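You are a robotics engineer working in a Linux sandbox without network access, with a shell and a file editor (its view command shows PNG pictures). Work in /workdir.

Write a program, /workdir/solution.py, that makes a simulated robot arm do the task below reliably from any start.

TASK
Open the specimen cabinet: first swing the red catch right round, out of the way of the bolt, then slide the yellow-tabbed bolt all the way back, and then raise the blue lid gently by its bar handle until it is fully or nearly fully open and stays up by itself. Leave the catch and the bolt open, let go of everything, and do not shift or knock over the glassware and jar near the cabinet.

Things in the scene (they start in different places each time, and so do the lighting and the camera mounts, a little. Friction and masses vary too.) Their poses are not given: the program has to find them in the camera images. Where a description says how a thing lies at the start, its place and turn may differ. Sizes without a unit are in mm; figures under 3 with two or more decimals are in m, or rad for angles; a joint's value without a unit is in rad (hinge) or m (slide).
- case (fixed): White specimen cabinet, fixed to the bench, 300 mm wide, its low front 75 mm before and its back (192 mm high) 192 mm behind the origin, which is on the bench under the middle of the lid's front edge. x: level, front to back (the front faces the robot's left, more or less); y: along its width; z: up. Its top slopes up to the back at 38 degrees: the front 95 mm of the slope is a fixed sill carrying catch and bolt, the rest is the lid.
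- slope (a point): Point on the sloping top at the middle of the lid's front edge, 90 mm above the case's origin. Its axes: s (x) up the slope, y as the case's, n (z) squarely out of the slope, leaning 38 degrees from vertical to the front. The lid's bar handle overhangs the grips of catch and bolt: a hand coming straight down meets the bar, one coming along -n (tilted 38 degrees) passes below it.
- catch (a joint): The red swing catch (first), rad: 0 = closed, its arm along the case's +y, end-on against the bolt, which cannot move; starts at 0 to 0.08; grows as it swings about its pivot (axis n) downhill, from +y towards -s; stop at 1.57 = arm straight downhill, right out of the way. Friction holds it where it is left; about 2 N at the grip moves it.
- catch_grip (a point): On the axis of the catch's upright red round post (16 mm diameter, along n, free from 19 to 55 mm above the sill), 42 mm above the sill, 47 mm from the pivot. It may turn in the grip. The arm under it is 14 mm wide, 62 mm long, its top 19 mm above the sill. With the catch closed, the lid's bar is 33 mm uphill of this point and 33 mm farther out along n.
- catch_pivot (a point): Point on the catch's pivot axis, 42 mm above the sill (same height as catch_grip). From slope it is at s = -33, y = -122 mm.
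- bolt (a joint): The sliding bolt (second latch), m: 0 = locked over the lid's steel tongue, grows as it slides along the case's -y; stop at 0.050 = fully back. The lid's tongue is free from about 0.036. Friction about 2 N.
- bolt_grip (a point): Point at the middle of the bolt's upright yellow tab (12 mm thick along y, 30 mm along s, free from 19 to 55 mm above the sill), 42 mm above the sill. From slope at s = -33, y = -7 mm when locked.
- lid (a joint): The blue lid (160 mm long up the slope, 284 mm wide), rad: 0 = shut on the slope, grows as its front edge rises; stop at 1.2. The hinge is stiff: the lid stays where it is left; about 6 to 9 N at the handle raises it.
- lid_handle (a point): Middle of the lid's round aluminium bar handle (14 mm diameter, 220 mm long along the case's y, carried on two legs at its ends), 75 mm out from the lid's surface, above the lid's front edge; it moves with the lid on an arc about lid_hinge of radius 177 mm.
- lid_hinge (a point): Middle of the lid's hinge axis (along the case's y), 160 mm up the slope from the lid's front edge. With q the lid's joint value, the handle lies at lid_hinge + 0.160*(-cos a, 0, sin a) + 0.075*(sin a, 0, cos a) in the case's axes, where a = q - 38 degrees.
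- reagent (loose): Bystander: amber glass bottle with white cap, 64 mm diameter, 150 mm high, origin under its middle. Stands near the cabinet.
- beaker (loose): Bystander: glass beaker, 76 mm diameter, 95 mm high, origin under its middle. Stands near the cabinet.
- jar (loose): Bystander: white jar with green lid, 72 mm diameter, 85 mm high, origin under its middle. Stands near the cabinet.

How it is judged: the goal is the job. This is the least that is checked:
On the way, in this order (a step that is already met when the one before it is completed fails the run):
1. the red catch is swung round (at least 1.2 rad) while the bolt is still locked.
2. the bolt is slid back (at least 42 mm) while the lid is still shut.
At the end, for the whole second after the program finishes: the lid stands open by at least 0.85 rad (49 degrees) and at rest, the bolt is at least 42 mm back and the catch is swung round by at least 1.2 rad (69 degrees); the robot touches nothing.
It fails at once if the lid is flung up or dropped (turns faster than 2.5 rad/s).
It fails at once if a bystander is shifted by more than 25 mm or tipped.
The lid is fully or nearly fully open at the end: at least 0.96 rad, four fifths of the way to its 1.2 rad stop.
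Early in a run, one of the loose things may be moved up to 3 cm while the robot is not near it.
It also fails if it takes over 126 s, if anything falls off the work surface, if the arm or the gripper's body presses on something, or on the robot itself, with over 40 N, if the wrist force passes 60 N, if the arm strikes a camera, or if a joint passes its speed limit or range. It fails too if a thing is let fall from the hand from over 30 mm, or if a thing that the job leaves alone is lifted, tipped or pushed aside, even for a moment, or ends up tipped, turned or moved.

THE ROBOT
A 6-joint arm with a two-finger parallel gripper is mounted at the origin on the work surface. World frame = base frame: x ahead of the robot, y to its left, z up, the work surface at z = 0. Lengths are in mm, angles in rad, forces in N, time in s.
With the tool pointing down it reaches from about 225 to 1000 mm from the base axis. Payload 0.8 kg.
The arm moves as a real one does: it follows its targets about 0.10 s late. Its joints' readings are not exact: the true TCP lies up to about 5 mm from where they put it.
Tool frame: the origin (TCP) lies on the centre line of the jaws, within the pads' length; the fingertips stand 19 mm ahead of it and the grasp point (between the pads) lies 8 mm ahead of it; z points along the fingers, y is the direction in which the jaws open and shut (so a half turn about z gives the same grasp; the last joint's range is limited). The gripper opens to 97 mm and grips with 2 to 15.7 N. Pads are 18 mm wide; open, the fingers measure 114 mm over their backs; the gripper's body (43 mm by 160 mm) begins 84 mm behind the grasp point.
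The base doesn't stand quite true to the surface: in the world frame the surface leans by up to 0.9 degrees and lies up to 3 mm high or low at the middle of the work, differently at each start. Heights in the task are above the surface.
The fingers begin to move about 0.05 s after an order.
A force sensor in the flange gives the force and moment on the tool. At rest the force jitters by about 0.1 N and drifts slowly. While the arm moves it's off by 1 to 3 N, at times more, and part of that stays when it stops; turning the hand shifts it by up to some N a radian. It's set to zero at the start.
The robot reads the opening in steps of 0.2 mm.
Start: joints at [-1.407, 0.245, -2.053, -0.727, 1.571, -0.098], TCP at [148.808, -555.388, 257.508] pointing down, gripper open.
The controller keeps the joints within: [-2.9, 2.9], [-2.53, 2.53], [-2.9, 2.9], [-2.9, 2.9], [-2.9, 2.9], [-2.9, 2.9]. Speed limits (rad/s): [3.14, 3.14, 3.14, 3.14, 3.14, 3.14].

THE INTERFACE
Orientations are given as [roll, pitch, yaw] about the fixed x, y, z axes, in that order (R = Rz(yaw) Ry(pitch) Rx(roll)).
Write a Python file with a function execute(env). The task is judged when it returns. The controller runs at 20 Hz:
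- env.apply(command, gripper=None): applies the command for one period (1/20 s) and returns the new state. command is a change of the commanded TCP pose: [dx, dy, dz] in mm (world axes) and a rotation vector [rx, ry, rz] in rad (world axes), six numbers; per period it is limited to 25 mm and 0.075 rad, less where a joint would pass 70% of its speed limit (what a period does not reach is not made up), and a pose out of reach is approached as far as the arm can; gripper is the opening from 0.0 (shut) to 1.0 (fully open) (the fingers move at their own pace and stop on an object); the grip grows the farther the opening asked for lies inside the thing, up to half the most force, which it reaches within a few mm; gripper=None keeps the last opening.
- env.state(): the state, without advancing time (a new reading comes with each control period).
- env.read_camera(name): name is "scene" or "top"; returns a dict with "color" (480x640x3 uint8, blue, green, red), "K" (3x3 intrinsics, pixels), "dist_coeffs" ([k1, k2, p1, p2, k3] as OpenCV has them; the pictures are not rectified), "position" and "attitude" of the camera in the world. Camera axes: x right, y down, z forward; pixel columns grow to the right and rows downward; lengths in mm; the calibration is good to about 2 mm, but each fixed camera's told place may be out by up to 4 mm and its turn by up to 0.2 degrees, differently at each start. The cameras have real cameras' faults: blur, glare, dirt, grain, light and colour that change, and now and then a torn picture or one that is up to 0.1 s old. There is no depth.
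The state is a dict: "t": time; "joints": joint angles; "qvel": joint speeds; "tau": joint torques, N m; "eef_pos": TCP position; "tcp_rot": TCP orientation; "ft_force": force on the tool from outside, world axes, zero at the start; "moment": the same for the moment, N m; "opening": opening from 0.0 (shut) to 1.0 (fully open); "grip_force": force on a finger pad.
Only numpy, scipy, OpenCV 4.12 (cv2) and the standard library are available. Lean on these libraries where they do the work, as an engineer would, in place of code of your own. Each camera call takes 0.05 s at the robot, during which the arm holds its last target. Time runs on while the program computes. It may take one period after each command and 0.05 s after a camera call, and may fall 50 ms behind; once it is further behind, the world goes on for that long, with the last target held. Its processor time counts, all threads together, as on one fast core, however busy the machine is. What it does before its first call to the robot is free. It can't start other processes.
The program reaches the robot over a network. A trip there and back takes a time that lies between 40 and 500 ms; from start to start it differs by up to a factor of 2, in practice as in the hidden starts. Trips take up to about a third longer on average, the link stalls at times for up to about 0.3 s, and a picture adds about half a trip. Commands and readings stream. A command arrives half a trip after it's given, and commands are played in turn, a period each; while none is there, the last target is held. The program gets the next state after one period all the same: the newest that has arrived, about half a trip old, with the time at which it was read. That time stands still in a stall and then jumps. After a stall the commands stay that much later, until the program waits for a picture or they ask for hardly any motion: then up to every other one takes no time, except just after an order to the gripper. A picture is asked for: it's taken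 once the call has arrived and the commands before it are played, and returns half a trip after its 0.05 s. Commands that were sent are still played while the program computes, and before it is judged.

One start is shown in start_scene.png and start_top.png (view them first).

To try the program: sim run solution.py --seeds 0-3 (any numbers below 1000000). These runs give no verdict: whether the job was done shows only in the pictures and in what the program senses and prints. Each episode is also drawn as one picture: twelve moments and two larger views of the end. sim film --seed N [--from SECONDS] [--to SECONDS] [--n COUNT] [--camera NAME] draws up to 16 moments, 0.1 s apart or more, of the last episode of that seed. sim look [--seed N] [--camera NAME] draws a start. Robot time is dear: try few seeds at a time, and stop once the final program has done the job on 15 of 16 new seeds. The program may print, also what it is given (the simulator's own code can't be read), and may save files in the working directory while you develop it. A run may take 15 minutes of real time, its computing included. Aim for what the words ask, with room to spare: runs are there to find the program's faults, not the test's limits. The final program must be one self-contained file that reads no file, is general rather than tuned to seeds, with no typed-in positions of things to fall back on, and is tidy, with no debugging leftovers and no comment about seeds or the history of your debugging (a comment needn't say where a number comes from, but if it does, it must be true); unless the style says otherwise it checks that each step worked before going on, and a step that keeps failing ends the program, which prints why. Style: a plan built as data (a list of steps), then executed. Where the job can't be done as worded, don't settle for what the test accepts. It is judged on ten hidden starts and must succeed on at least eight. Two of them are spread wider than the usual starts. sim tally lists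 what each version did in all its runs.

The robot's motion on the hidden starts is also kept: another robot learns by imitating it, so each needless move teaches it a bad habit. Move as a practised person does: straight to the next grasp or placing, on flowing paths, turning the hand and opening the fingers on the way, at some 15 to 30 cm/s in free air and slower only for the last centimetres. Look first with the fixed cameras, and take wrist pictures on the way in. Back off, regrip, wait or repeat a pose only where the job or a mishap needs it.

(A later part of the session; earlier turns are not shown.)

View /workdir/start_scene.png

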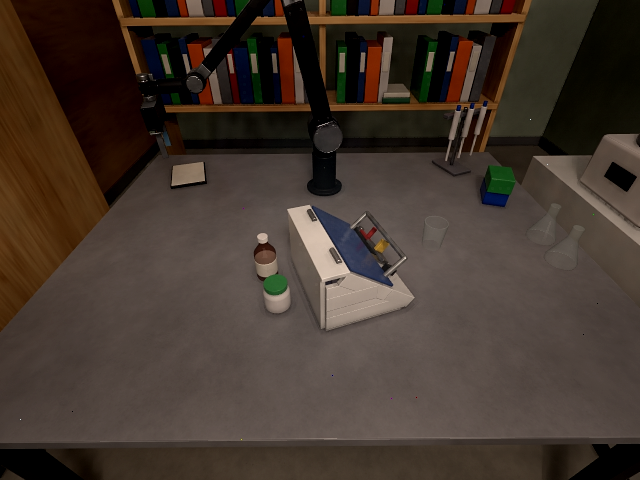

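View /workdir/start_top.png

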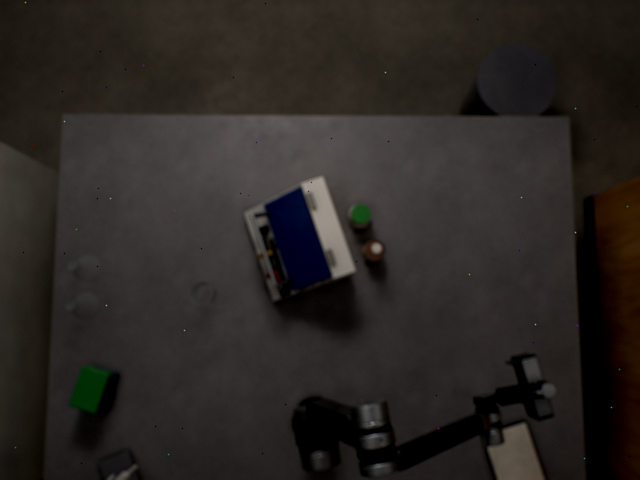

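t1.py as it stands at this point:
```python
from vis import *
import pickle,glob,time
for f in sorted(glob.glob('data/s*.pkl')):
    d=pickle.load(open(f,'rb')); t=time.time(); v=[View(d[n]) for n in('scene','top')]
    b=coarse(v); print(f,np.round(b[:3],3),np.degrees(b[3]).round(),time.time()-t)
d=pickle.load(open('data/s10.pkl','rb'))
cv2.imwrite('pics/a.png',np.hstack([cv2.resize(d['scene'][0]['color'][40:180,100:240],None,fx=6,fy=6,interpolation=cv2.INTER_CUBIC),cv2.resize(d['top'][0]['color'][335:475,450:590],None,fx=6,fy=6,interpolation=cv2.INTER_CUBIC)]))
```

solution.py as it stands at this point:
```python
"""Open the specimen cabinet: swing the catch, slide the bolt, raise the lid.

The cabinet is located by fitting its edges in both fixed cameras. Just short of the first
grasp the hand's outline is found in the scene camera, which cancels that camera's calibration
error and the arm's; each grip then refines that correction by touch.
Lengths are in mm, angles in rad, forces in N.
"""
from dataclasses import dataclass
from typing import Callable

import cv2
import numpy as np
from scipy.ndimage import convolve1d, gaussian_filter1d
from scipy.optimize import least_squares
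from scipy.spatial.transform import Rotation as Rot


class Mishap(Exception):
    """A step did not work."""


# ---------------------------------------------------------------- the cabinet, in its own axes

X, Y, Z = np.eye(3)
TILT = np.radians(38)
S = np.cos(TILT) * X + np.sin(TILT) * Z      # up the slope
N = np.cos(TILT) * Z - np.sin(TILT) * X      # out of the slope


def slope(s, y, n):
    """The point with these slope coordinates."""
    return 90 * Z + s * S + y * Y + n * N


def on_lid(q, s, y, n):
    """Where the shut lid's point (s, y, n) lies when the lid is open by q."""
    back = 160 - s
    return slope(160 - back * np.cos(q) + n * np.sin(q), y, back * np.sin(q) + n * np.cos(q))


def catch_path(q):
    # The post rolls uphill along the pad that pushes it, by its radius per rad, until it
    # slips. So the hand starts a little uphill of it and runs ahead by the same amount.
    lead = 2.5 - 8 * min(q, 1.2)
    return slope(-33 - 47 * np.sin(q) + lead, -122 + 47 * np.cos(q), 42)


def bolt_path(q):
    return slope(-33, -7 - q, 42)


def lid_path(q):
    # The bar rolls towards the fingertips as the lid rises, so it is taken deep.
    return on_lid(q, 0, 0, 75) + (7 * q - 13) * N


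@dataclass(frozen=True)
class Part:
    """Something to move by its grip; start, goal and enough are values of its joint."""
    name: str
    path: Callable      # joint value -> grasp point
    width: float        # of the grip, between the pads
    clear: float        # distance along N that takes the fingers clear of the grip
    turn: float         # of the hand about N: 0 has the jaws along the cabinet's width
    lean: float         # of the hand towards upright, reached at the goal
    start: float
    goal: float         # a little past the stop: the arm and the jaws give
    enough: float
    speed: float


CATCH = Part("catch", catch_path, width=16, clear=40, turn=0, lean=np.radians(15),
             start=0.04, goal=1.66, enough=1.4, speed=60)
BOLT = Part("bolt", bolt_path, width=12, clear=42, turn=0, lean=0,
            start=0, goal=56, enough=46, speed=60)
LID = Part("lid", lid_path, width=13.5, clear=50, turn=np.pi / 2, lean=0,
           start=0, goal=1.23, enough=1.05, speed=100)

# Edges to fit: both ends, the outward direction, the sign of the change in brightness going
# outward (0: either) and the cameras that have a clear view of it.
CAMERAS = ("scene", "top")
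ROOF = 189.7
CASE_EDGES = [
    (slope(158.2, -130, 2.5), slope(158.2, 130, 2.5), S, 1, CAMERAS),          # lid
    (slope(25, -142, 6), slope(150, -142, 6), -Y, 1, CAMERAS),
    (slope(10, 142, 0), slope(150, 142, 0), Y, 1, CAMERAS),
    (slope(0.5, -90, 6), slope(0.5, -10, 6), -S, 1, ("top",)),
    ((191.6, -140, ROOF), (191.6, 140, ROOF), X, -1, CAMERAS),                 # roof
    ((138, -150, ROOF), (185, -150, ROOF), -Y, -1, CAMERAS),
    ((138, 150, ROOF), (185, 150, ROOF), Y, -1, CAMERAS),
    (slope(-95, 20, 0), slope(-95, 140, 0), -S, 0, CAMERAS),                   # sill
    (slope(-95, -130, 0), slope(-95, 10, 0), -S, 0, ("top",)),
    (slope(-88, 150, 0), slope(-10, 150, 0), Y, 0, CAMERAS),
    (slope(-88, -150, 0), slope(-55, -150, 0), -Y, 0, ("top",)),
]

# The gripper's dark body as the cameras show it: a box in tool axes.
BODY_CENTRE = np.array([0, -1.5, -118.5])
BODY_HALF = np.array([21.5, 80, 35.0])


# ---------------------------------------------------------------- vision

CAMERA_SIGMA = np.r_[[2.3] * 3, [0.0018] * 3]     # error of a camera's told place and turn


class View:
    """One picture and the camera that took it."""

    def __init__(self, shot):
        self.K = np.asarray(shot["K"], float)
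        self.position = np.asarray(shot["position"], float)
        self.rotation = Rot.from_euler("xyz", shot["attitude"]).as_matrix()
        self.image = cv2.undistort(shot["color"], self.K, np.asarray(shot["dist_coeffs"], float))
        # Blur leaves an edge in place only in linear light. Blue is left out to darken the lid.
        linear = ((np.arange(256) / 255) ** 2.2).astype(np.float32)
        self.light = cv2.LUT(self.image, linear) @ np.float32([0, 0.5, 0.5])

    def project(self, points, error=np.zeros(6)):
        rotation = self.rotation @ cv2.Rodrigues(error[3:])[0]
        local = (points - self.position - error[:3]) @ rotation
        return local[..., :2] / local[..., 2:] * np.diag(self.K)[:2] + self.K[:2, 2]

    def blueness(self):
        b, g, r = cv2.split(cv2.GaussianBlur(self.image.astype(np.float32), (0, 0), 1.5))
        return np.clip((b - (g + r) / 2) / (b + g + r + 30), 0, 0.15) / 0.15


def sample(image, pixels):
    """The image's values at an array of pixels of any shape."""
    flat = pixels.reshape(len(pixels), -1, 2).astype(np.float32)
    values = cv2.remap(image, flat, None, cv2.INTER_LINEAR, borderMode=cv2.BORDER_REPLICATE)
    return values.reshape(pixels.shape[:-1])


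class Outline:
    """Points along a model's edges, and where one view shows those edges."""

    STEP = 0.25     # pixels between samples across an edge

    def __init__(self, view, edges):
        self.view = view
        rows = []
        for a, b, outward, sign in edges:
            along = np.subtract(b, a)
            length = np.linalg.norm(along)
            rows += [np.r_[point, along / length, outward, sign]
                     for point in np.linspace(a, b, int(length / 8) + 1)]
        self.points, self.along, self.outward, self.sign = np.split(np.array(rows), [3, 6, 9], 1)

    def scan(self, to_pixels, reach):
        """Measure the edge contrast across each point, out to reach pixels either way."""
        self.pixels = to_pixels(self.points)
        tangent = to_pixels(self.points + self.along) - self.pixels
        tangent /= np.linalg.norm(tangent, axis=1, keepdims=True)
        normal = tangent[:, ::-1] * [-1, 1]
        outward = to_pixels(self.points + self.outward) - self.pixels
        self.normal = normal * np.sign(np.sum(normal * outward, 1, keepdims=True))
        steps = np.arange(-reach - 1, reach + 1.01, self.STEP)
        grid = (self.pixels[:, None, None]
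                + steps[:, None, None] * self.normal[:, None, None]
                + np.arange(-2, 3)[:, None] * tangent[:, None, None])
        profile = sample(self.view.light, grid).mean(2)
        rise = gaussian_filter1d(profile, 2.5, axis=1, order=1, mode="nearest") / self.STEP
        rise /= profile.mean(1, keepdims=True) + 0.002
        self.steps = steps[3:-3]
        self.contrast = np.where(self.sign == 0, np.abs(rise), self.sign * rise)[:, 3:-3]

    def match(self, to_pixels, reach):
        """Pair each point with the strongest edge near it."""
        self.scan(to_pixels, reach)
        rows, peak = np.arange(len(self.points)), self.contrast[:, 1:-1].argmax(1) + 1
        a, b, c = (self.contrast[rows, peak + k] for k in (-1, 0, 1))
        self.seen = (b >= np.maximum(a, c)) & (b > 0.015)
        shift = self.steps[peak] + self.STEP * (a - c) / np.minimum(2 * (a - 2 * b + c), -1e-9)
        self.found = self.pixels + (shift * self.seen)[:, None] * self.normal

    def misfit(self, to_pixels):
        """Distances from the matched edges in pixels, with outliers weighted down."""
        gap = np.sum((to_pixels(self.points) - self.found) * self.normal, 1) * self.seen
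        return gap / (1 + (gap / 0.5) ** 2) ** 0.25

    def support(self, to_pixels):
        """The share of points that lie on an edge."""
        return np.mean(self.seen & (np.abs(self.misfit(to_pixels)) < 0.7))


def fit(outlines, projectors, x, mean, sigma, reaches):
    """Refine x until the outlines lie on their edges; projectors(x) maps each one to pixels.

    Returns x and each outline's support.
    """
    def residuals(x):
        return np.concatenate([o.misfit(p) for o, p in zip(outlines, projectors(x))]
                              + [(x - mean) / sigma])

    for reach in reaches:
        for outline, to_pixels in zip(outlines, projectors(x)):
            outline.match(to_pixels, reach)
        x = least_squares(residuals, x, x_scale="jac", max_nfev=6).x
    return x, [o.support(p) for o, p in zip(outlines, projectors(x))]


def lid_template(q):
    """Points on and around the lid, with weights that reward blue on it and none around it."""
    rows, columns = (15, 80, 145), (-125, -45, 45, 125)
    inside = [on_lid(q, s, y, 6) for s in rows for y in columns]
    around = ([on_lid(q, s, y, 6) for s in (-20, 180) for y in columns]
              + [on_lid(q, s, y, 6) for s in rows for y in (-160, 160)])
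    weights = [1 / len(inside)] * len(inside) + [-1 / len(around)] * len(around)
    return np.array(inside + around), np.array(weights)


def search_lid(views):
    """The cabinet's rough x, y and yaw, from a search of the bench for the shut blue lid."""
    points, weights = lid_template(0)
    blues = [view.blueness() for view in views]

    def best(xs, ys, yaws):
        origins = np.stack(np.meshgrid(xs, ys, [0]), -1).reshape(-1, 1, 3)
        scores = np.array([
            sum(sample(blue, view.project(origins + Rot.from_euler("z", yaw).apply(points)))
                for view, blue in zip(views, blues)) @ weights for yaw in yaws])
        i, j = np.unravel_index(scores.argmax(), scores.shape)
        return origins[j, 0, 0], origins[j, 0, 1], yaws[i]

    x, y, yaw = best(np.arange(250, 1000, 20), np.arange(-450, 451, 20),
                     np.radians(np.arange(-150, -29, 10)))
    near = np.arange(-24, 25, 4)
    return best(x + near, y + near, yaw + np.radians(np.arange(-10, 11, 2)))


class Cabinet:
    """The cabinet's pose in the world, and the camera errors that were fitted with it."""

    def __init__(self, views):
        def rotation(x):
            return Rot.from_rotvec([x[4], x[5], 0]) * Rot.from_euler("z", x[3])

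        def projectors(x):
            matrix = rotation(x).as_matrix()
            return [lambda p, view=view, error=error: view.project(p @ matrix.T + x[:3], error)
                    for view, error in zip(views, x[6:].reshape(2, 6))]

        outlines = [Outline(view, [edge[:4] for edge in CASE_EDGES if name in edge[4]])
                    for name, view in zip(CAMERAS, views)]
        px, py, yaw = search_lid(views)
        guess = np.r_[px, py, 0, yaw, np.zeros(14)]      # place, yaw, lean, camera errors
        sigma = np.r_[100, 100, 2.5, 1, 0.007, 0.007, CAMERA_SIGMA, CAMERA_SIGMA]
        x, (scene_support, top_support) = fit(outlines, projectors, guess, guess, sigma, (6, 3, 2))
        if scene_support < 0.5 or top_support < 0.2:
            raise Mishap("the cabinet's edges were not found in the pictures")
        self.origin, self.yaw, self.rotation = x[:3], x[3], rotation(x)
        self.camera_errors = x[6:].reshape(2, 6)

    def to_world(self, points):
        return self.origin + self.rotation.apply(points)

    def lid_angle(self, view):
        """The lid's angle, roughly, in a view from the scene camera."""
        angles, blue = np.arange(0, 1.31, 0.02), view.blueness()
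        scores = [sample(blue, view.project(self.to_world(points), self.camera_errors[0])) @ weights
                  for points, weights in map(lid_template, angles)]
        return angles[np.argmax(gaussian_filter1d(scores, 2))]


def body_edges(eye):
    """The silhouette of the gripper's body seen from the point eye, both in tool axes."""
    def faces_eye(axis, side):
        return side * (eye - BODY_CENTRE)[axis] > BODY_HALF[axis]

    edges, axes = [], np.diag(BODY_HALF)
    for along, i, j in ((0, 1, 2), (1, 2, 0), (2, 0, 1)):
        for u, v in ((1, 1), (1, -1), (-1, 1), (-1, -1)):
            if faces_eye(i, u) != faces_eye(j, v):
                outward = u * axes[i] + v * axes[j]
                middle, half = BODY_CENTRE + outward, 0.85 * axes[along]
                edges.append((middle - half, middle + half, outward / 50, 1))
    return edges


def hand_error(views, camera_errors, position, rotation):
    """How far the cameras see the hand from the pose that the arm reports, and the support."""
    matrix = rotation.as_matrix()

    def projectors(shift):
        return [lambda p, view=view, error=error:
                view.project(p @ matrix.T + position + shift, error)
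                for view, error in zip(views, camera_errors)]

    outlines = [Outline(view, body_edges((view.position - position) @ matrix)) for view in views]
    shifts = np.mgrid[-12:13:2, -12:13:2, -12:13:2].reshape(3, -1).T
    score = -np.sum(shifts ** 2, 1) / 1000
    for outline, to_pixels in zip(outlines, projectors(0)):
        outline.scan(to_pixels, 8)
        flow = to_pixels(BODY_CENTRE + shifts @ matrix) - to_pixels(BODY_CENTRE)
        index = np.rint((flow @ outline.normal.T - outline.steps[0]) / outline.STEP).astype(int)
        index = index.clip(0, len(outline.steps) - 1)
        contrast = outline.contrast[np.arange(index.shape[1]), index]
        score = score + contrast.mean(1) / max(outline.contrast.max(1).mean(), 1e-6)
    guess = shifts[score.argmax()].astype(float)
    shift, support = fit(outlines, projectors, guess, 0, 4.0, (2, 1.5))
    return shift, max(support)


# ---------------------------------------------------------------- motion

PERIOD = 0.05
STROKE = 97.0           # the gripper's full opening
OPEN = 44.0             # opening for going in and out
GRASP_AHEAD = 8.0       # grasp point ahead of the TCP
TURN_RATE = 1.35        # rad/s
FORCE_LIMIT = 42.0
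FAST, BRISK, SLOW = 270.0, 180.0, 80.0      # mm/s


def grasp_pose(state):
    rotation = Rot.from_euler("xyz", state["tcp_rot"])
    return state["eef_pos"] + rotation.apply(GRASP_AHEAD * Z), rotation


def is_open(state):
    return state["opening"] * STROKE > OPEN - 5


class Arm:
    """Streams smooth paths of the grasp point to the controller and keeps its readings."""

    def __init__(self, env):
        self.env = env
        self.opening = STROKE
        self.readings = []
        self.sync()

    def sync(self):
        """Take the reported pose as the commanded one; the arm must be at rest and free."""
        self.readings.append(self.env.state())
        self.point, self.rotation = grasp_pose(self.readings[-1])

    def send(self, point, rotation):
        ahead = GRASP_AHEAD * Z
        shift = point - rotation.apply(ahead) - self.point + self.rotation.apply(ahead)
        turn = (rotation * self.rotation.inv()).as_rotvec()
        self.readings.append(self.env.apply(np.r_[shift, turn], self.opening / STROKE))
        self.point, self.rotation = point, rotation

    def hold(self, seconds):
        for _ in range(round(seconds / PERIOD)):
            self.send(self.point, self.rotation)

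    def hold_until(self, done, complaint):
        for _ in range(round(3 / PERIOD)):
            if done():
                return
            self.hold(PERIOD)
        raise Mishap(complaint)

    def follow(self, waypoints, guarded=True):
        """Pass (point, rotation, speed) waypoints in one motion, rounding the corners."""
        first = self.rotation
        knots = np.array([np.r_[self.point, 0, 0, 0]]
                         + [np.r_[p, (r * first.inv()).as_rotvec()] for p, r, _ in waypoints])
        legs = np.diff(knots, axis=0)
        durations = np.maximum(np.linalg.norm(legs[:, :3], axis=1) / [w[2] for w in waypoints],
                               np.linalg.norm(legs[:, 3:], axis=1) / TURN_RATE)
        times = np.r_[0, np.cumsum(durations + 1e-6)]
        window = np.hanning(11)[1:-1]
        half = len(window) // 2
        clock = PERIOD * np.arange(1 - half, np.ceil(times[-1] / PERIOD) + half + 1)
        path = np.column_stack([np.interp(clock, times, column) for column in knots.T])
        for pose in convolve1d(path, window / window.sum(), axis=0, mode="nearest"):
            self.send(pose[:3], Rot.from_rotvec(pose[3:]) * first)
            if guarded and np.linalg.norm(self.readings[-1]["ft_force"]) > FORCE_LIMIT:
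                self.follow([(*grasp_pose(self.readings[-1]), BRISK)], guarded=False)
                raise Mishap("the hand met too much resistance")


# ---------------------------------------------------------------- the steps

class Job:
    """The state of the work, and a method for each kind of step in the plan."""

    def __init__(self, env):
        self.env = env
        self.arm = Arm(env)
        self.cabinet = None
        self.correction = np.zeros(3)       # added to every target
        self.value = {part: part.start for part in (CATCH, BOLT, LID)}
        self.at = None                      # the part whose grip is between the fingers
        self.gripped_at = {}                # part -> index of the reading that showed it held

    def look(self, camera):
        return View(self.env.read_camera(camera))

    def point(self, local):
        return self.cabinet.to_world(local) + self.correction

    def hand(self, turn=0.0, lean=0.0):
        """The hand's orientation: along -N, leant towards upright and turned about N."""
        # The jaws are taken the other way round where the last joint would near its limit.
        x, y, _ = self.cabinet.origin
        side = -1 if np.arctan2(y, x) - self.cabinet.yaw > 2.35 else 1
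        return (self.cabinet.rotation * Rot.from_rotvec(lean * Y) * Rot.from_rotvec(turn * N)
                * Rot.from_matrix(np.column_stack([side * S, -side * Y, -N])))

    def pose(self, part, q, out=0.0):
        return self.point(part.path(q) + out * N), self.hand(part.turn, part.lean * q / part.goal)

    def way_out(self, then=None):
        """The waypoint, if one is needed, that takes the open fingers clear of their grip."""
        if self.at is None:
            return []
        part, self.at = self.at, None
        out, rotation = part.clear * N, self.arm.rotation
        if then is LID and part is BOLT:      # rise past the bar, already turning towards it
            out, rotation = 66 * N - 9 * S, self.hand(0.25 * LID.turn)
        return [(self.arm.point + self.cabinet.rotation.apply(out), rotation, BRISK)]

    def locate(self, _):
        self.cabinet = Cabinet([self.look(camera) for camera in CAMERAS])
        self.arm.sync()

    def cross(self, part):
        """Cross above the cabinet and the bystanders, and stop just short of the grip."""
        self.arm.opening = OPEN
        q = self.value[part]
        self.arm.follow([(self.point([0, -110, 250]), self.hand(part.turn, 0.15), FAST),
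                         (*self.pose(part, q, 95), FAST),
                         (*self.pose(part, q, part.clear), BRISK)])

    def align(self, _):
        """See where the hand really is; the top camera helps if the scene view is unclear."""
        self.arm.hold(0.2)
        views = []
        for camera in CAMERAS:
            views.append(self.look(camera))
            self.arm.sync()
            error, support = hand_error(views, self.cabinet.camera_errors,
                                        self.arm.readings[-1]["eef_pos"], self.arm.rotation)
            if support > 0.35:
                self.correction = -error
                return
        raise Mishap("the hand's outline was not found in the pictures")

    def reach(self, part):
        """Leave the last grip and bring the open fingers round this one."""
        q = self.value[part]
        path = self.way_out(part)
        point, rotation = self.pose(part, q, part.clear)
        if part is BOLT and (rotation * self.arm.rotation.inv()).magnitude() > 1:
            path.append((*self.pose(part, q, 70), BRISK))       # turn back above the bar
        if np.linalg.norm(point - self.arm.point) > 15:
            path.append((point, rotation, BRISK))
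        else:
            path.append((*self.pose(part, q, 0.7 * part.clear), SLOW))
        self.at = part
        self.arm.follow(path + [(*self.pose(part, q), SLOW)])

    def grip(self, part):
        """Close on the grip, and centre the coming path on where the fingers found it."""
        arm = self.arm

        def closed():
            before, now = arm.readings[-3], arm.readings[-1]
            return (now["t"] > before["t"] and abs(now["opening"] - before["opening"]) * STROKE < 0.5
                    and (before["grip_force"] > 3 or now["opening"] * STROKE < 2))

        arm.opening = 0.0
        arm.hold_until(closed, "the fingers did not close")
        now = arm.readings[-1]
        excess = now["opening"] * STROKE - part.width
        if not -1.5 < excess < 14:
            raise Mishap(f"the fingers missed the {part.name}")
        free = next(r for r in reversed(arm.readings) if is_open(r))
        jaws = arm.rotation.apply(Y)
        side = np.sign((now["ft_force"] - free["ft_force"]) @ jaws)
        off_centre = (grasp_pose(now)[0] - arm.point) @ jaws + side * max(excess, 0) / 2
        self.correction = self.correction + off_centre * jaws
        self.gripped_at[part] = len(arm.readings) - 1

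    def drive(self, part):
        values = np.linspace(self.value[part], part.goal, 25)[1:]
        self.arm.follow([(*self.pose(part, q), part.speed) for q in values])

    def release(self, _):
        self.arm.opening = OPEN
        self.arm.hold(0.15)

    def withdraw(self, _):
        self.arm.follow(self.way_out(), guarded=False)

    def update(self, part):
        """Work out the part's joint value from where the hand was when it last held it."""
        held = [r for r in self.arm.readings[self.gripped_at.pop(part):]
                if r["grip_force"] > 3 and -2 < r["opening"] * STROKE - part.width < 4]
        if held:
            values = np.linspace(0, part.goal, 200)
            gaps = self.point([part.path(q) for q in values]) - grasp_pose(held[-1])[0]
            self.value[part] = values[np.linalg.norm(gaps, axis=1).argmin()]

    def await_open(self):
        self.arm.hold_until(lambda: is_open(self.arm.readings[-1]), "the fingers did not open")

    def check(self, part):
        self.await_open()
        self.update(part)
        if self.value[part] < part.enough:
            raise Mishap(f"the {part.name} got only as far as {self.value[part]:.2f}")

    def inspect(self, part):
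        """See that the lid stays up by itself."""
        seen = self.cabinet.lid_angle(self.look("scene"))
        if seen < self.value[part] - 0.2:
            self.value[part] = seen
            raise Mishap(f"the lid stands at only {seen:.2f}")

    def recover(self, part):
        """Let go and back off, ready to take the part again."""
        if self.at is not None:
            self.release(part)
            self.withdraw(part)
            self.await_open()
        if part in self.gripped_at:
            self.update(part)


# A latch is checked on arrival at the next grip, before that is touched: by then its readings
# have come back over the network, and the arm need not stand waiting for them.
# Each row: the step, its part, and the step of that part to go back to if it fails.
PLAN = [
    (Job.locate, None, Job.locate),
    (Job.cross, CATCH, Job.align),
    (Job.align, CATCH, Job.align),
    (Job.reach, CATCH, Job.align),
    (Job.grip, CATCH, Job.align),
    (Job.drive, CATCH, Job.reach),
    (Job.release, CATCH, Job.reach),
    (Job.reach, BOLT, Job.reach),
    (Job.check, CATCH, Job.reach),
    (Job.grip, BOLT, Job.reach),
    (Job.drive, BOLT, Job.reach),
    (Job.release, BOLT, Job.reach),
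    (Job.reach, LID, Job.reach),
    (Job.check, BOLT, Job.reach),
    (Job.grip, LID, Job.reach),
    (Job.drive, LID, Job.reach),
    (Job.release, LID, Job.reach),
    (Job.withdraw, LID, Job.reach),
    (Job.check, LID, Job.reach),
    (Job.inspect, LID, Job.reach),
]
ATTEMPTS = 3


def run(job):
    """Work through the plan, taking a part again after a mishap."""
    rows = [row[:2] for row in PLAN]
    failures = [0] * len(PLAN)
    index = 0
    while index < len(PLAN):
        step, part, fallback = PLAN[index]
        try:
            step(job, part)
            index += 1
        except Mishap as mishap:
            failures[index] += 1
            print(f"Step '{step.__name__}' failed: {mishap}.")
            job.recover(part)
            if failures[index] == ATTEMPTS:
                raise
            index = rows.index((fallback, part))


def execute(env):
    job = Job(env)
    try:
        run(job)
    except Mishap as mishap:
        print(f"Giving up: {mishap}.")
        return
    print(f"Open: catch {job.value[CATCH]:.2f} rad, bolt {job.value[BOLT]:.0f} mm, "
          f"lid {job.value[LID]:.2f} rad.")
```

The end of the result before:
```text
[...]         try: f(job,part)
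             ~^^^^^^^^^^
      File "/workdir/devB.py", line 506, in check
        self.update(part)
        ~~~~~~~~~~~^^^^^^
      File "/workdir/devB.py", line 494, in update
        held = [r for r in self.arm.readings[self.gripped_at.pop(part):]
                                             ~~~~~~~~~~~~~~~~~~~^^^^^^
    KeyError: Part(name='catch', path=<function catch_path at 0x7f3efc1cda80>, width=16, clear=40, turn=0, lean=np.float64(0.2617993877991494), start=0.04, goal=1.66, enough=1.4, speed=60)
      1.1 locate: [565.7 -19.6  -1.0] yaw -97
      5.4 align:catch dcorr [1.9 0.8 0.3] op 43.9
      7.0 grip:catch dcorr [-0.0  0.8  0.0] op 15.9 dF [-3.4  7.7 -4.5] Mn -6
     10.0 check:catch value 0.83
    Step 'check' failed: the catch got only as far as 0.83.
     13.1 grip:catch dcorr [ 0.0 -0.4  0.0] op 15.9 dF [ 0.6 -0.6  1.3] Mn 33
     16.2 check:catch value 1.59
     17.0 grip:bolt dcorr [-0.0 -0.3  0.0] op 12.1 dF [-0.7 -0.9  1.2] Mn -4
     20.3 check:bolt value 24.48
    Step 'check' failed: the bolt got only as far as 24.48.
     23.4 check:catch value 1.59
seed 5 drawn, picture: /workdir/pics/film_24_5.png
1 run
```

```bash
cd /workdir; python3 - <<'E'
s=open('solution.py').read()
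def rep(a,b):
    global s
    assert s.count(a)==1,a
    s=s.replace(a,b)
rep('''        held = [r for r in self.arm.readings[self.gripped_at.pop(part):]
''','''        if part not in self.gripped_at:
            return
        held = [r for r in self.arm.readings[self.gripped_at.pop(part):]
''')
rep('''        if part in self.gripped_at:
            self.update(part)''','''        self.update(part)''')
open('solution.py','w').write(s)
E
cat solution.py wrap.txt injB.txt > devB.py; sim run devB.py --seeds 5; sed -n '/^# -* the steps/,$p' solution.py
```

```text
seed 5: ran (37.13 s, 0.15 s of it while the program computed)
  peaks (forces smoothed over 0.04 s; joint_speed as a share of its limit): {'wrist_N': 18.15, 'joint_speed': 0.47}
  printed:
      1.1 locate: [565.7 -19.6  -1.0] yaw -97
      5.4 align:catch dcorr [1.9 0.8 0.3] op 43.9
      7.0 grip:catch dcorr [-0.0  0.8  0.0] op 15.9 dF [-3.4  7.7 -4.5] Mn -6
     10.0 check:catch value 0.83
    Step 'check' failed: the catch got only as far as 0.83.
     13.1 grip:catch dcorr [ 0.0 -0.4  0.0] op 15.9 dF [ 0.6 -0.6  1.3] Mn 33
     16.2 check:catch value 1.59
     17.0 grip:bolt dcorr [-0.0 -0.3  0.0] op 12.1 dF [-0.7 -0.9  1.2] Mn -4
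     20.3 check:bolt value 24.48
    Step 'check' failed: the bolt got only as far as 24.48.
     23.4 check:catch value 1.59
     24.2 grip:bolt dcorr [-0.0 -0.1 -0.0] op 12.1 dF [-0.4 -0.2 -1.5] Mn -24
     27.4 check:bolt value 49.53
     28.4 grip:lid dcorr [ 1.0 -0.0  0.0] op 13.0 dF [ 4.0 -4.5  6.2] Mn -75
     30.8 check:lid value 0.56
    Step 'check' failed: the lid got only as far as 0.56.
     31.9 check:bolt value 49.53
     32.6 grip:lid dcorr [ 0.8 -0.0 -0.0] op 13.2 dF [ 1.6 -0.7  0.3] Mn -20
     35.1 check:lid value 1.18
     35.6 inspect:lid seen 1.22
    Open: catch 1.59 rad, bolt 50 mm, lid 1.18 rad.
    catch maxF 16 op 15.9..18.0 | bolt maxF 18 op 12.1..14.2 | lid maxF 18 op 13.2..13.8 | logs/12745_-402.pkl
seed 5 drawn, picture: /workdir/pics/film_25_5.png
1 run
# ---------------------------------------------------------------- the steps

class Job:
    """The state of the work, and a method for each kind of step in the plan."""

    def __init__(self, env):
        self.env = env
        self.arm = Arm(env)
        self.cabinet = None
        self.correction = np.zeros(3)       # added to every target
        self.value = {part: part.start for part in (CATCH, BOLT, LID)}
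        self.at = None                      # the part whose grip is between the fingers
        self.gripped_at = {}                # part -> index of the reading that showed it held

    def look(self, camera):
        return View(self.env.read_camera(camera))

    def point(self, local):
        return self.cabinet.to_world(local) + self.correction

    def hand(self, turn=0.0, lean=0.0):
        """The hand's orientation: along -N, leant towards upright and turned about N."""
        # The jaws are taken the other way round where the last joint would near its limit.
        x, y, _ = self.cabinet.origin
        side = -1 if np.arctan2(y, x) - self.cabinet.yaw > 2.35 else 1
        return (self.cabinet.rotation * Rot.from_rotvec(lean * Y) * Rot.from_rotvec(turn * N)
                * Rot.from_matrix(np.column_stack([side * S, -side * Y, -N])))

    def pose(self, part, q, out=0.0):
        return self.point(part.path(q) + out * N), self.hand(part.turn, part.lean * q / part.goal)

    def way_out(self, then=None):
        """The waypoint, if one is needed, that takes the open fingers clear of their grip."""
        if self.at is None:
            return []
        part, self.at = self.at, None
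        out, rotation = part.clear * N, self.arm.rotation
        if then is LID and part is BOLT:      # rise past the bar, already turning towards it
            out, rotation = 66 * N - 9 * S, self.hand(0.25 * LID.turn)
        return [(self.arm.point + self.cabinet.rotation.apply(out), rotation, BRISK)]

    def locate(self, _):
        self.cabinet = Cabinet([self.look(camera) for camera in CAMERAS])
        self.arm.sync()

    def cross(self, part):
        """Cross above the cabinet and the bystanders, and stop just short of the grip."""
        self.arm.opening = OPEN
        q = self.value[part]
        self.arm.follow([(self.point([0, -110, 250]), self.hand(part.turn, 0.15), FAST),
                         (*self.pose(part, q, 95), FAST),
                         (*self.pose(part, q, part.clear), BRISK)])

    def align(self, _):
        """See where the hand really is; the top camera helps if the scene view is unclear."""
        self.arm.hold(0.2)
        views = []
        for camera in CAMERAS:
            views.append(self.look(camera))
            self.arm.sync()
            error, support = hand_error(views, self.cabinet.camera_errors,
                                        self.arm.readings[-1]["eef_pos"], self.arm.rotation)
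            if support > 0.35:
                self.correction = -error
                return
        raise Mishap("the hand's outline was not found in the pictures")

    def reach(self, part):
        """Leave the last grip and bring the open fingers round this one."""
        q = self.value[part]
        path = self.way_out(part)
        point, rotation = self.pose(part, q, part.clear)
        if part is BOLT and (rotation * self.arm.rotation.inv()).magnitude() > 1:
            path.append((*self.pose(part, q, 70), BRISK))       # turn back above the bar
        if np.linalg.norm(point - self.arm.point) > 15:
            path.append((point, rotation, BRISK))
        else:
            path.append((*self.pose(part, q, 0.7 * part.clear), SLOW))
        self.at = part
        self.arm.follow(path + [(*self.pose(part, q), SLOW)])

    def grip(self, part):
        """Close on the grip, and centre the coming path on where the fingers found it."""
        arm = self.arm

        def closed():
            before, now = arm.readings[-3], arm.readings[-1]
            return (now["t"] > before["t"] and abs(now["opening"] - before["opening"]) * STROKE < 0.5
                    and (before["grip_force"] > 3 or now["opening"] * STROKE < 2))

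        arm.opening = 0.0
        arm.hold_until(closed, "the fingers did not close")
        now = arm.readings[-1]
        excess = now["opening"] * STROKE - part.width
        if not -1.5 < excess < 14:
            raise Mishap(f"the fingers missed the {part.name}")
        free = next(r for r in reversed(arm.readings) if is_open(r))
        jaws = arm.rotation.apply(Y)
        side = np.sign((now["ft_force"] - free["ft_force"]) @ jaws)
        off_centre = (grasp_pose(now)[0] - arm.point) @ jaws + side * max(excess, 0) / 2
        self.correction = self.correction + off_centre * jaws
        self.gripped_at[part] = len(arm.readings) - 1

    def drive(self, part):
        values = np.linspace(self.value[part], part.goal, 25)[1:]
        self.arm.follow([(*self.pose(part, q), part.speed) for q in values])

    def release(self, _):
        self.arm.opening = OPEN
        self.arm.hold(0.15)

    def withdraw(self, _):
        self.arm.follow(self.way_out(), guarded=False)

    def update(self, part):
        """Work out the part's joint value from where the hand was when it last held it."""
        if part not in self.gripped_at:
            return
        held = [r for r in self.arm.readings[self.gripped_at.pop(part):]
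                if r["grip_force"] > 3 and -2 < r["opening"] * STROKE - part.width < 4]
        if held:
            values = np.linspace(0, part.goal, 200)
            gaps = self.point([part.path(q) for q in values]) - grasp_pose(held[-1])[0]
            self.value[part] = values[np.linalg.norm(gaps, axis=1).argmin()]

    def await_open(self):
        self.arm.hold_until(lambda: is_open(self.arm.readings[-1]), "the fingers did not open")

    def check(self, part):
        self.await_open()
        self.update(part)
        if self.value[part] < part.enough:
            raise Mishap(f"the {part.name} got only as far as {self.value[part]:.2f}")

    def inspect(self, part):
        """See that the lid stays up by itself."""
        seen = self.cabinet.lid_angle(self.look("scene"))
        if seen < self.value[part] - 0.2:
            self.value[part] = seen
            raise Mishap(f"the lid stands at only {seen:.2f}")

    def recover(self, part):
        """Let go and back off, ready to take the part again."""
        if self.at is not None:
            self.release(part)
            self.withdraw(part)
            self.await_open()
        self.update(part)


# A latch is checked on arrival at the next grip, before that is touched: by then its readings
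# have come back over the network, and the arm need not stand waiting for them.
# Each row: the step, its part, and the step of that part to go back to if it fails.
PLAN = [
    (Job.locate, None, Job.locate),
    (Job.cross, CATCH, Job.align),
    (Job.align, CATCH, Job.align),
    (Job.reach, CATCH, Job.align),
    (Job.grip, CATCH, Job.align),
    (Job.drive, CATCH, Job.reach),
    (Job.release, CATCH, Job.reach),
    (Job.reach, BOLT, Job.reach),
    (Job.check, CATCH, Job.reach),
    (Job.grip, BOLT, Job.reach),
    (Job.drive, BOLT, Job.reach),
    (Job.release, BOLT, Job.reach),
    (Job.reach, LID, Job.reach),
    (Job.check, BOLT, Job.reach),
    (Job.grip, LID, Job.reach),
    (Job.drive, LID, Job.reach),
    (Job.release, LID, Job.reach),
    (Job.withdraw, LID, Job.reach),
    (Job.check, LID, Job.reach),
    (Job.inspect, LID, Job.reach),
]
ATTEMPTS = 3


def run(job):
    """Work through the plan, taking a part again after a mishap."""
    rows = [row[:2] for row in PLAN]
    failures = [0] * len(PLAN)
    index = 0
    while index < len(PLAN):
        step, part, fallback = PLAN[index]
        try:
            step(job, part)
            index += 1
        except Mishap as mishap:
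            failures[index] += 1
            print(f"Step '{step.__name__}' failed: {mishap}.")
            job.recover(part)
            if failures[index] == ATTEMPTS:
                raise
            index = rows.index((fallback, part))


def execute(env):
    job = Job(env)
    try:
        run(job)
    except Mishap as mishap:
        print(f"Giving up: {mishap}.")
        return
    print(f"Open: catch {job.value[CATCH]:.2f} rad, bolt {job.value[BOLT]:.0f} mm, "
          f"lid {job.value[LID]:.2f} rad.")
```

```bash
cd /workdir; sed -i 's/(Job.cross, CATCH, Job.align)/(Job.cross, CATCH, Job.cross)/; s/FORCE_LIMIT = 42.0/FORCE_LIMIT = 48.0/' solution.py; awk 'length>100' solution.py; sim run solution.py --seeds 100-103;  sim run solution.py --seeds 104-107
```

```text
            return (now["t"] > before["t"] and abs(now["opening"] - before["opening"]) * STROKE < 0.5
seed 100: ran (22.33 s, 0.07 s of it while the program computed)
  peaks (forces smoothed over 0.04 s; joint_speed as a share of its limit): {'wrist_N': 20.84, 'joint_speed': 0.47}
  printed:
    Open: catch 1.58 rad, bolt 50 mm, lid 1.18 rad.
seed 101: ran (22.67 s, 0.07 s of it while the program computed)
  peaks (forces smoothed over 0.04 s; joint_speed as a share of its limit): {'wrist_N': 18.45, 'joint_speed': 0.46}
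  printed:
    Open: catch 1.56 rad, bolt 50 mm, lid 1.15 rad.
seed 102: ran (21.83 s, 0.05 s of it while the program computed)
  peaks (forces smoothed over 0.04 s; joint_speed as a share of its limit): {'wrist_N': 18.55, 'joint_speed': 0.47}
  printed:
    Open: catch 1.59 rad, bolt 50 mm, lid 1.17 rad.
seed 103: ran (21.66 s, 0.07 s of it while the program computed)
  peaks (forces smoothed over 0.04 s; joint_speed as a share of its limit): {'wrist_N': 19.02, 'joint_speed': 0.46}
  printed:
    Open: catch 1.56 rad, bolt 51 mm, lid 1.21 rad.
seed 100 drawn, picture: /workdir/pics/film_29_100.png
seed 101 drawn, picture: /workdir/pics/film_29_101.png
seed 102 drawn, picture: /workdir/pics/film_29_102.png
seed 103 drawn, picture: /workdir/pics/film_29_103.png
4 run
seed 104: ran (21.66 s, 0.05 s of it while the program computed)
  peaks (forces smoothed over 0.04 s; joint_speed as a share of its limit): {'wrist_N': 20.89, 'joint_speed': 0.46}
  printed:
    Open: catch 1.58 rad, bolt 50 mm, lid 1.17 rad.
seed 105: ran (22.17 s, 0.07 s of it while the program computed)
  peaks (forces smoothed over 0.04 s; joint_speed as a share of its limit): {'wrist_N': 19.6, 'joint_speed': 0.46}
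  printed:
    Open: catch 1.59 rad, bolt 50 mm, lid 1.17 rad.
seed 106: ran (21.67 s, 0.05 s of it while the program computed)
  peaks (forces smoothed over 0.04 s; joint_speed as a share of its limit): {'wrist_N': 17.73, 'joint_speed': 0.46}
  printed:
    Open: catch 1.58 rad, bolt 51 mm, lid 1.16 rad.
seed 107: ran (23.44 s, 0.05 s of it while the program computed)
  peaks (forces smoothed over 0.04 s; joint_speed as a share of its limit): {'wrist_N': 19.52, 'joint_speed': 0.45}
  printed:
    Open: catch 1.57 rad, bolt 50 mm, lid 1.17 rad.
seed 104 drawn, picture: /workdir/pics/film_33_104.png
seed 105 drawn, picture: /workdir/pics/film_33_105.png
seed 106 drawn, picture: /workdir/pics/film_33_106.png
seed 107 drawn, picture: /workdir/pics/film_33_107.png
4 run
```

```bash
cd /workdir; sim run solution.py --seeds 108-111;  sim run solution.py --seeds 112-115; sim tally; python3 - <<'E'
import cv2,glob,numpy as np
ims=[]
for s in range(100,116):
    im=cv2.imread(glob.glob(f'pics/film_*_{s}.png')[0]); c=im[725:1065,740:1080]
    c=cv2.resize(c,(480,480),interpolation=cv2.INTER_CUBIC); cv2.putText(c,str(s),(5,25),0,.8,(0,255,255),2); ims.append(c)
cv2.imwrite('pics/a.png',np.vstack([np.hstack(ims[k:k+4]) for k in range(0,16,4)]))
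E
```

View /workdir/pics/a.png

```text
seed 108: ran (22.92 s, 0.07 s of it while the program computed)
  peaks (forces smoothed over 0.04 s; joint_speed as a share of its limit): {'wrist_N': 17.7, 'joint_speed': 0.46}
  printed:
    Open: catch 1.60 rad, bolt 50 mm, lid 1.16 rad.
seed 109: ran (24.39 s, 0.07 s of it while the program computed)
  peaks (forces smoothed over 0.04 s; joint_speed as a share of its limit): {'wrist_N': 18.01, 'joint_speed': 0.46}
  printed:
    Open: catch 1.58 rad, bolt 50 mm, lid 1.16 rad.
seed 110: ran (22.14 s, 0.07 s of it while the program computed)
  peaks (forces smoothed over 0.04 s; joint_speed as a share of its limit): {'wrist_N': 18.35, 'joint_speed': 0.46}
  printed:
    Open: catch 1.60 rad, bolt 50 mm, lid 1.17 rad.
seed 111: ran (21.42 s, 0.06 s of it while the program computed)
  peaks (forces smoothed over 0.04 s; joint_speed as a share of its limit): {'wrist_N': 20.73, 'joint_speed': 0.46}
  printed:
    Open: catch 1.56 rad, bolt 50 mm, lid 1.17 rad.
seed 108 drawn, picture: /workdir/pics/film_37_108.png
seed 109 drawn, picture: /workdir/pics/film_37_109.png
seed 110 drawn, picture: /workdir/pics/film_37_110.png
seed 111 drawn, picture: /workdir/pics/film_37_111.png
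4 run
seed 112: ran (22.92 s, 0.07 s of it while the program computed)
  peaks (forces smoothed over 0.04 s; joint_speed as a share of its limit): {'wrist_N': 18.61, 'joint_speed': 0.46}
  printed:
    Open: catch 1.57 rad, bolt 50 mm, lid 1.19 rad.
seed 113: ran (22.27 s, 0.07 s of it while the program computed)
  peaks (forces smoothed over 0.04 s; joint_speed as a share of its limit): {'wrist_N': 19.21, 'joint_speed': 0.46}
  printed:
    Open: catch 1.58 rad, bolt 50 mm, lid 1.17 rad.
seed 114: ran (21.67 s, 0.07 s of it while the program computed)
  peaks (forces smoothed over 0.04 s; joint_speed as a share of its limit): {'wrist_N': 18.76, 'joint_speed': 0.46}
  printed:
    Open: catch 1.57 rad, bolt 51 mm, lid 1.16 rad.
seed 115: ran (22.95 s, 0.05 s of it while the program computed)
  peaks (forces smoothed over 0.04 s; joint_speed as a share of its limit): {'wrist_N': 17.97, 'joint_speed': 0.45}
  printed:
    Open: catch 1.58 rad, bolt 51 mm, lid 1.18 rad.
seed 112 drawn, picture: /workdir/pics/film_41_112.png
seed 113 drawn, picture: /workdir/pics/film_41_113.png
seed 114 drawn, picture: /workdir/pics/film_41_114.png
seed 115 drawn, picture: /workdir/pics/film_41_115.png
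4 run
version 1, grab.py: 2 runs, on seeds 0-1; peak wrist force 0 N, highest fall 0 mm, largest shift of a thing to be left alone 0 mm
version 2, grab.py: 10 runs, on seeds 2-11; peak wrist force 0 N, highest fall 0 mm, largest shift of a thing to be left alone 0 mm
version 3, exp1.py: 1 runs, on seeds 1; peak wrist force 31 N, highest fall 0 mm, largest shift of a thing to be left alone 0 mm
version 4, dev.py: 4 runs, on seeds 1-4; peak wrist force 23 N, highest fall 0 mm, largest shift of a thing to be left alone 0 mm
version 5, dev.py: 5 runs, on seeds 6-9,11; peak wrist force 20 N, highest fall 0 mm, largest shift of a thing to be left alone 0 mm
version 6, devA.py: 1 runs, on seeds 10; peak wrist force 19 N, highest fall 0 mm, largest shift of a thing to be left alone 0 mm
version 7, devB.py: 1 runs, on seeds 5; peak wrist force 16 N, highest fall 0 mm, largest shift of a thing to be left alone 0 mm
version 8, devB.py: 1 runs, on seeds 5; peak wrist force 18 N, highest fall 0 mm, largest shift of a thing to be left alone 0 mm
version 9, solution.py as it stands: 16 runs, on seeds 100-115; peak wrist force 21 N, highest fall 0 mm, largest shift of a thing to be left alone 0 mm
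```

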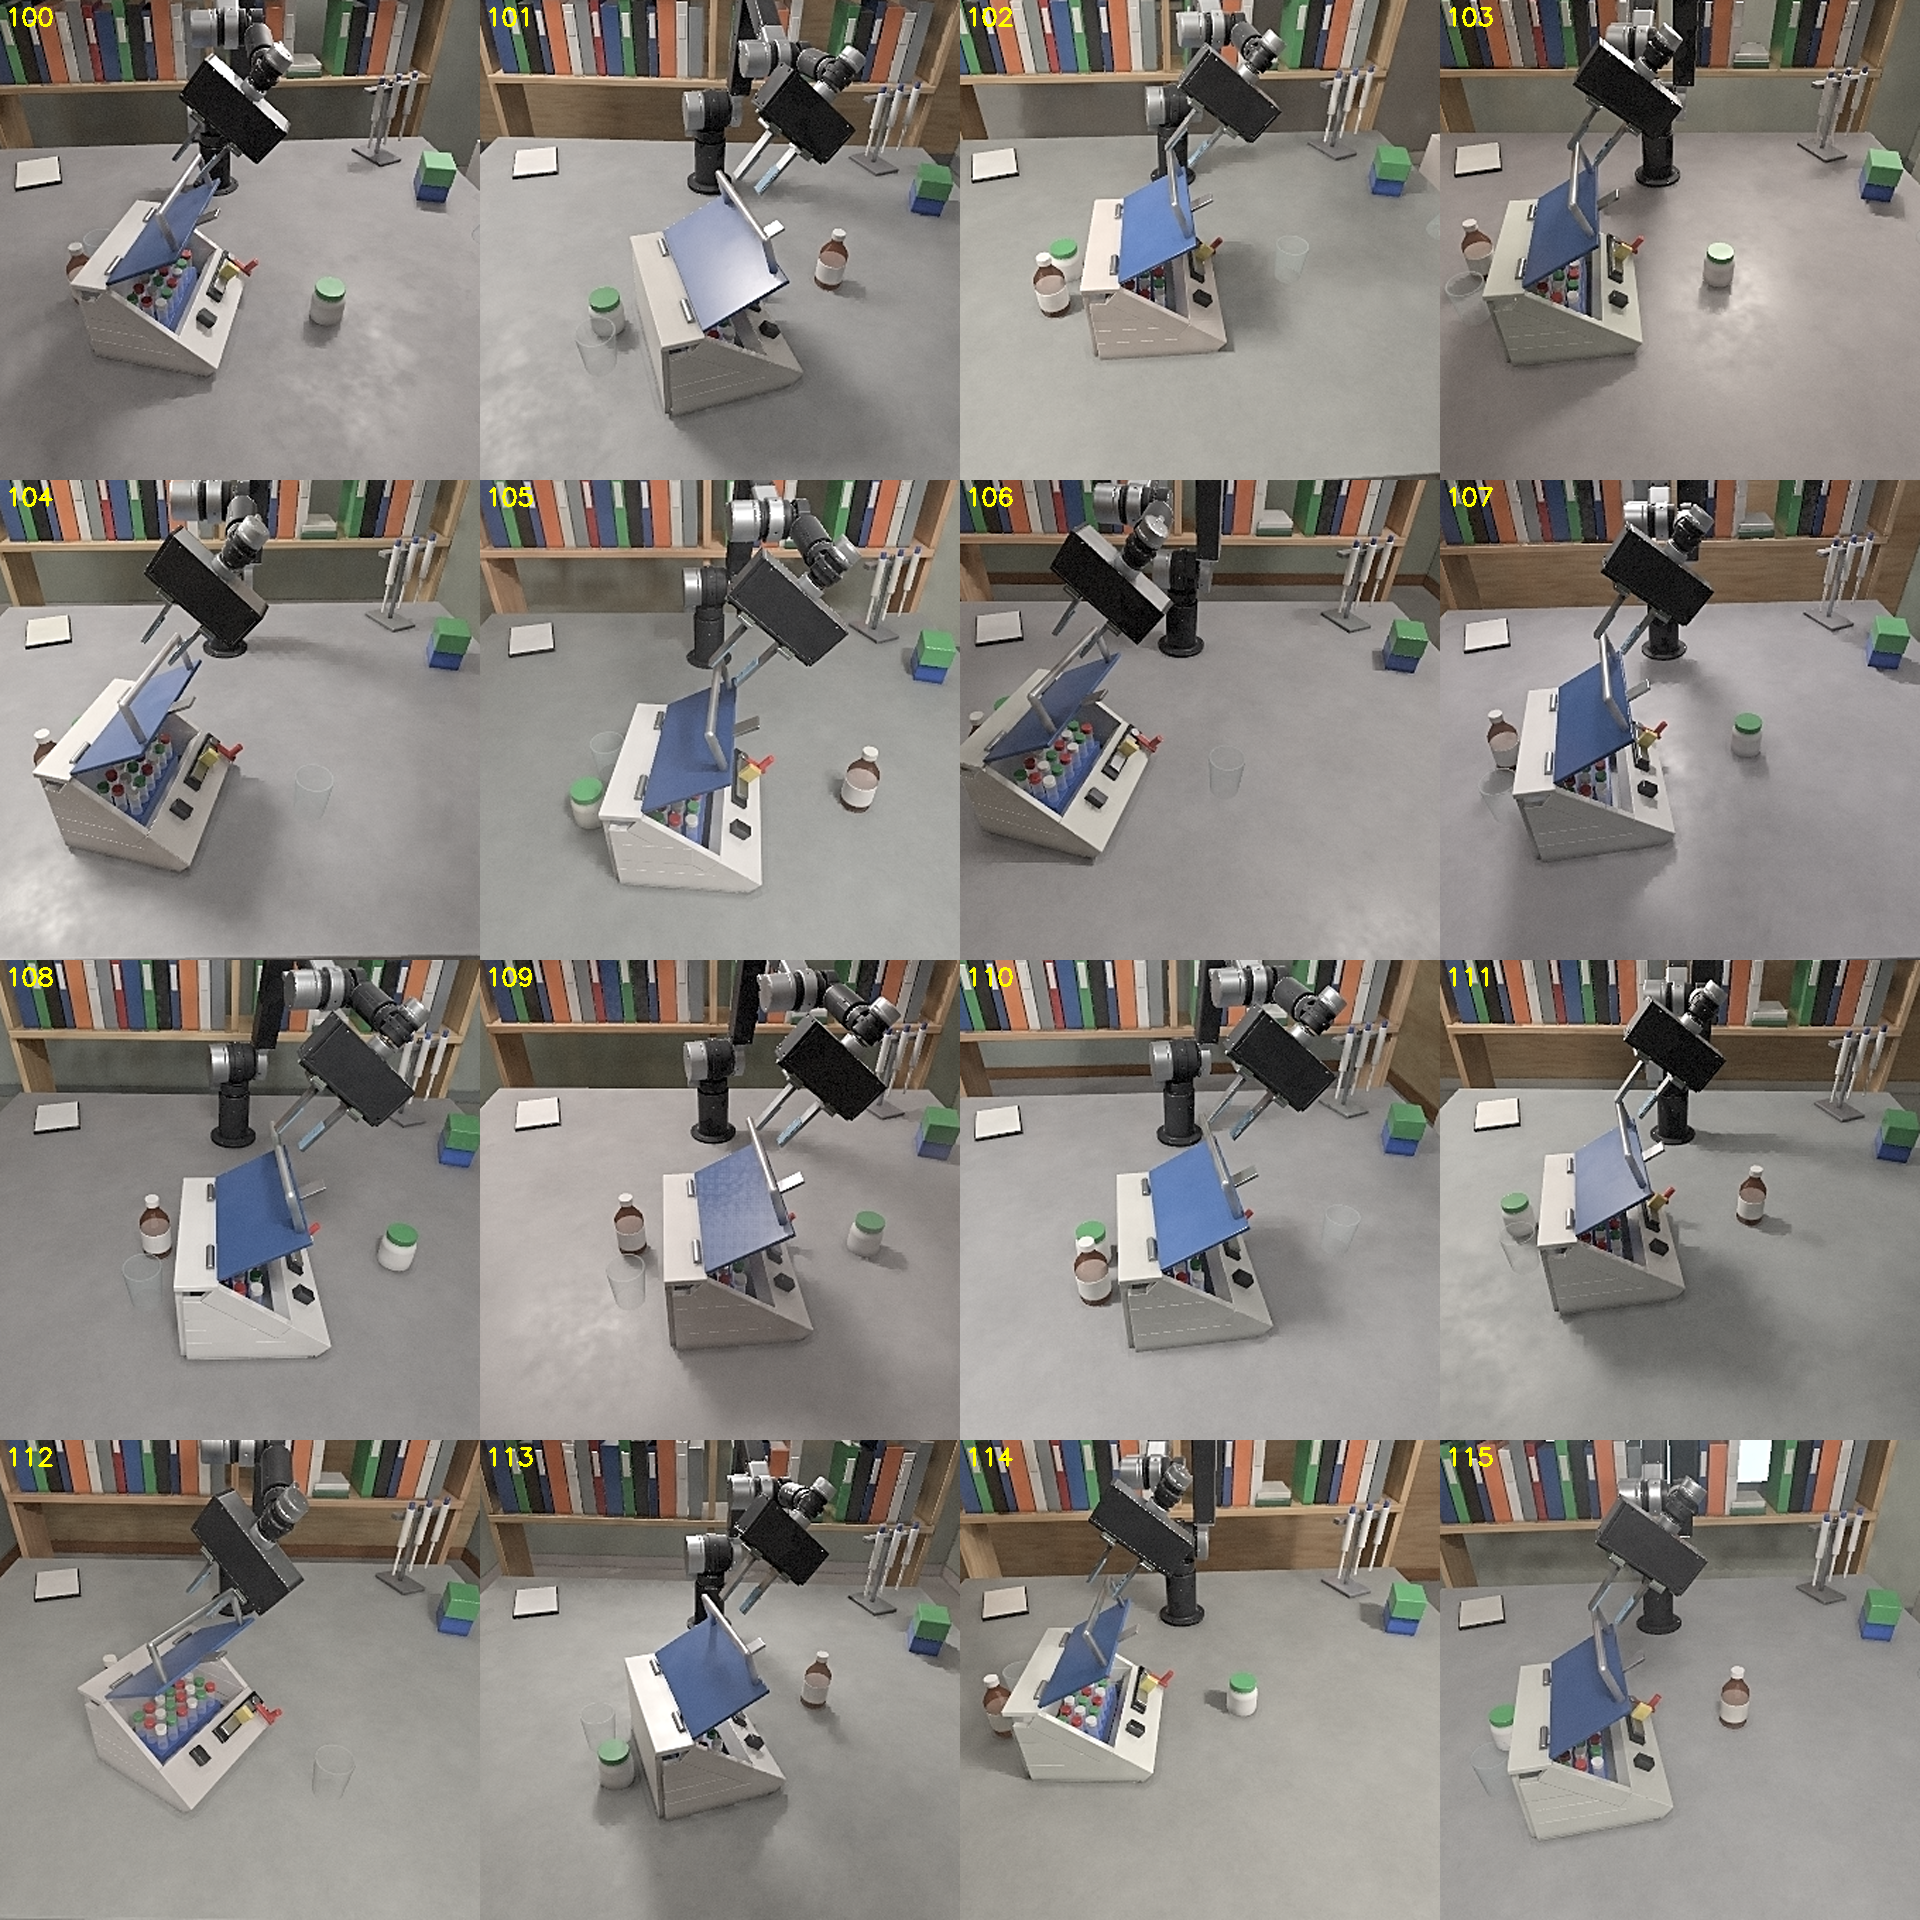

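```bash
cd /workdir; cat > t8.py <<'E'
from solution import *
import pickle,glob
np.set_printoptions(suppress=True,linewidth=220,precision=2,floatmode='fixed')
A=np.arange(0,1.31,.02)
def sc(c,v):
    b=v.blueness(); return gaussian_filter1d([sample(b,v.project(c.to_world(p),c.camera_errors[0]))@w for p,w in map(lid_template,A)],2)
for f in sorted(glob.glob('logs/*.pkl')):
    P=pickle.load(open(f,'rb'))['P']; c=Cabinet([View(p[2]) for p in P[:2]]); s0=sc(c,View(P[0][2])); s1=sc(c,View(P[-1][2]))
    print(round(np.degrees(c.yaw)),'shut %.2f'%s0.max(),'open: best %.2f at %.2f'%(s1.max(),A[s1.argmax()]),'below .95: %.2f'%s1[A<.95].max(),s1[::8])
E
python3 t8.py
```

```text
-89 shut 0.97 open: best 0.92 at 1.20 below .95: 0.68 [0.38 0.39 0.40 0.52 0.65 0.67 0.69 0.89 0.87]
-111 shut 0.99 open: best 0.48 at 1.14 below .95: 0.35 [0.25 0.24 0.21 0.30 0.32 0.23 0.25 0.46 0.17]
-97 shut 0.91 open: best 0.82 at 1.22 below .95: 0.46 [0.30 0.21 0.25 0.44 0.46 0.44 0.43 0.75 0.76]
-82 shut 0.99 open: best 0.89 at 1.06 below .95: 0.74 [0.43 0.44 0.46 0.52 0.68 0.68 0.77 0.85 0.57]
-97 shut 0.92 open: best 0.58 at 1.14 below .95: 0.36 [0.16 0.18 0.25 0.29 0.30 0.34 0.37 0.57 0.31]
-105 shut 0.87 open: best 0.82 at 1.16 below .95: 0.52 [0.36 0.32 0.37 0.43 0.44 0.47 0.53 0.78 0.58]
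-83 shut 0.89 open: best 0.73 at 1.12 below .95: 0.61 [0.39 0.39 0.42 0.59 0.58 0.58 0.59 0.73 0.65]
-96 shut 0.71 open: best 0.69 at 1.16 below .95: 0.38 [0.27 0.23 0.23 0.28 0.37 0.38 0.36 0.65 0.36]
-103 shut 0.93 open: best 0.74 at 1.20 below .95: 0.45 [0.36 0.36 0.35 0.37 0.42 0.43 0.48 0.71 0.65]
-114 shut 1.00 open: best 0.74 at 1.12 below .95: 0.49 [0.45 0.43 0.39 0.40 0.39 0.36 0.50 0.74 0.32]
-92 shut 0.97 open: best 0.51 at 1.16 below .95: 0.36 [0.28 0.27 0.36 0.31 0.29 0.26 0.35 0.50 0.38]
```

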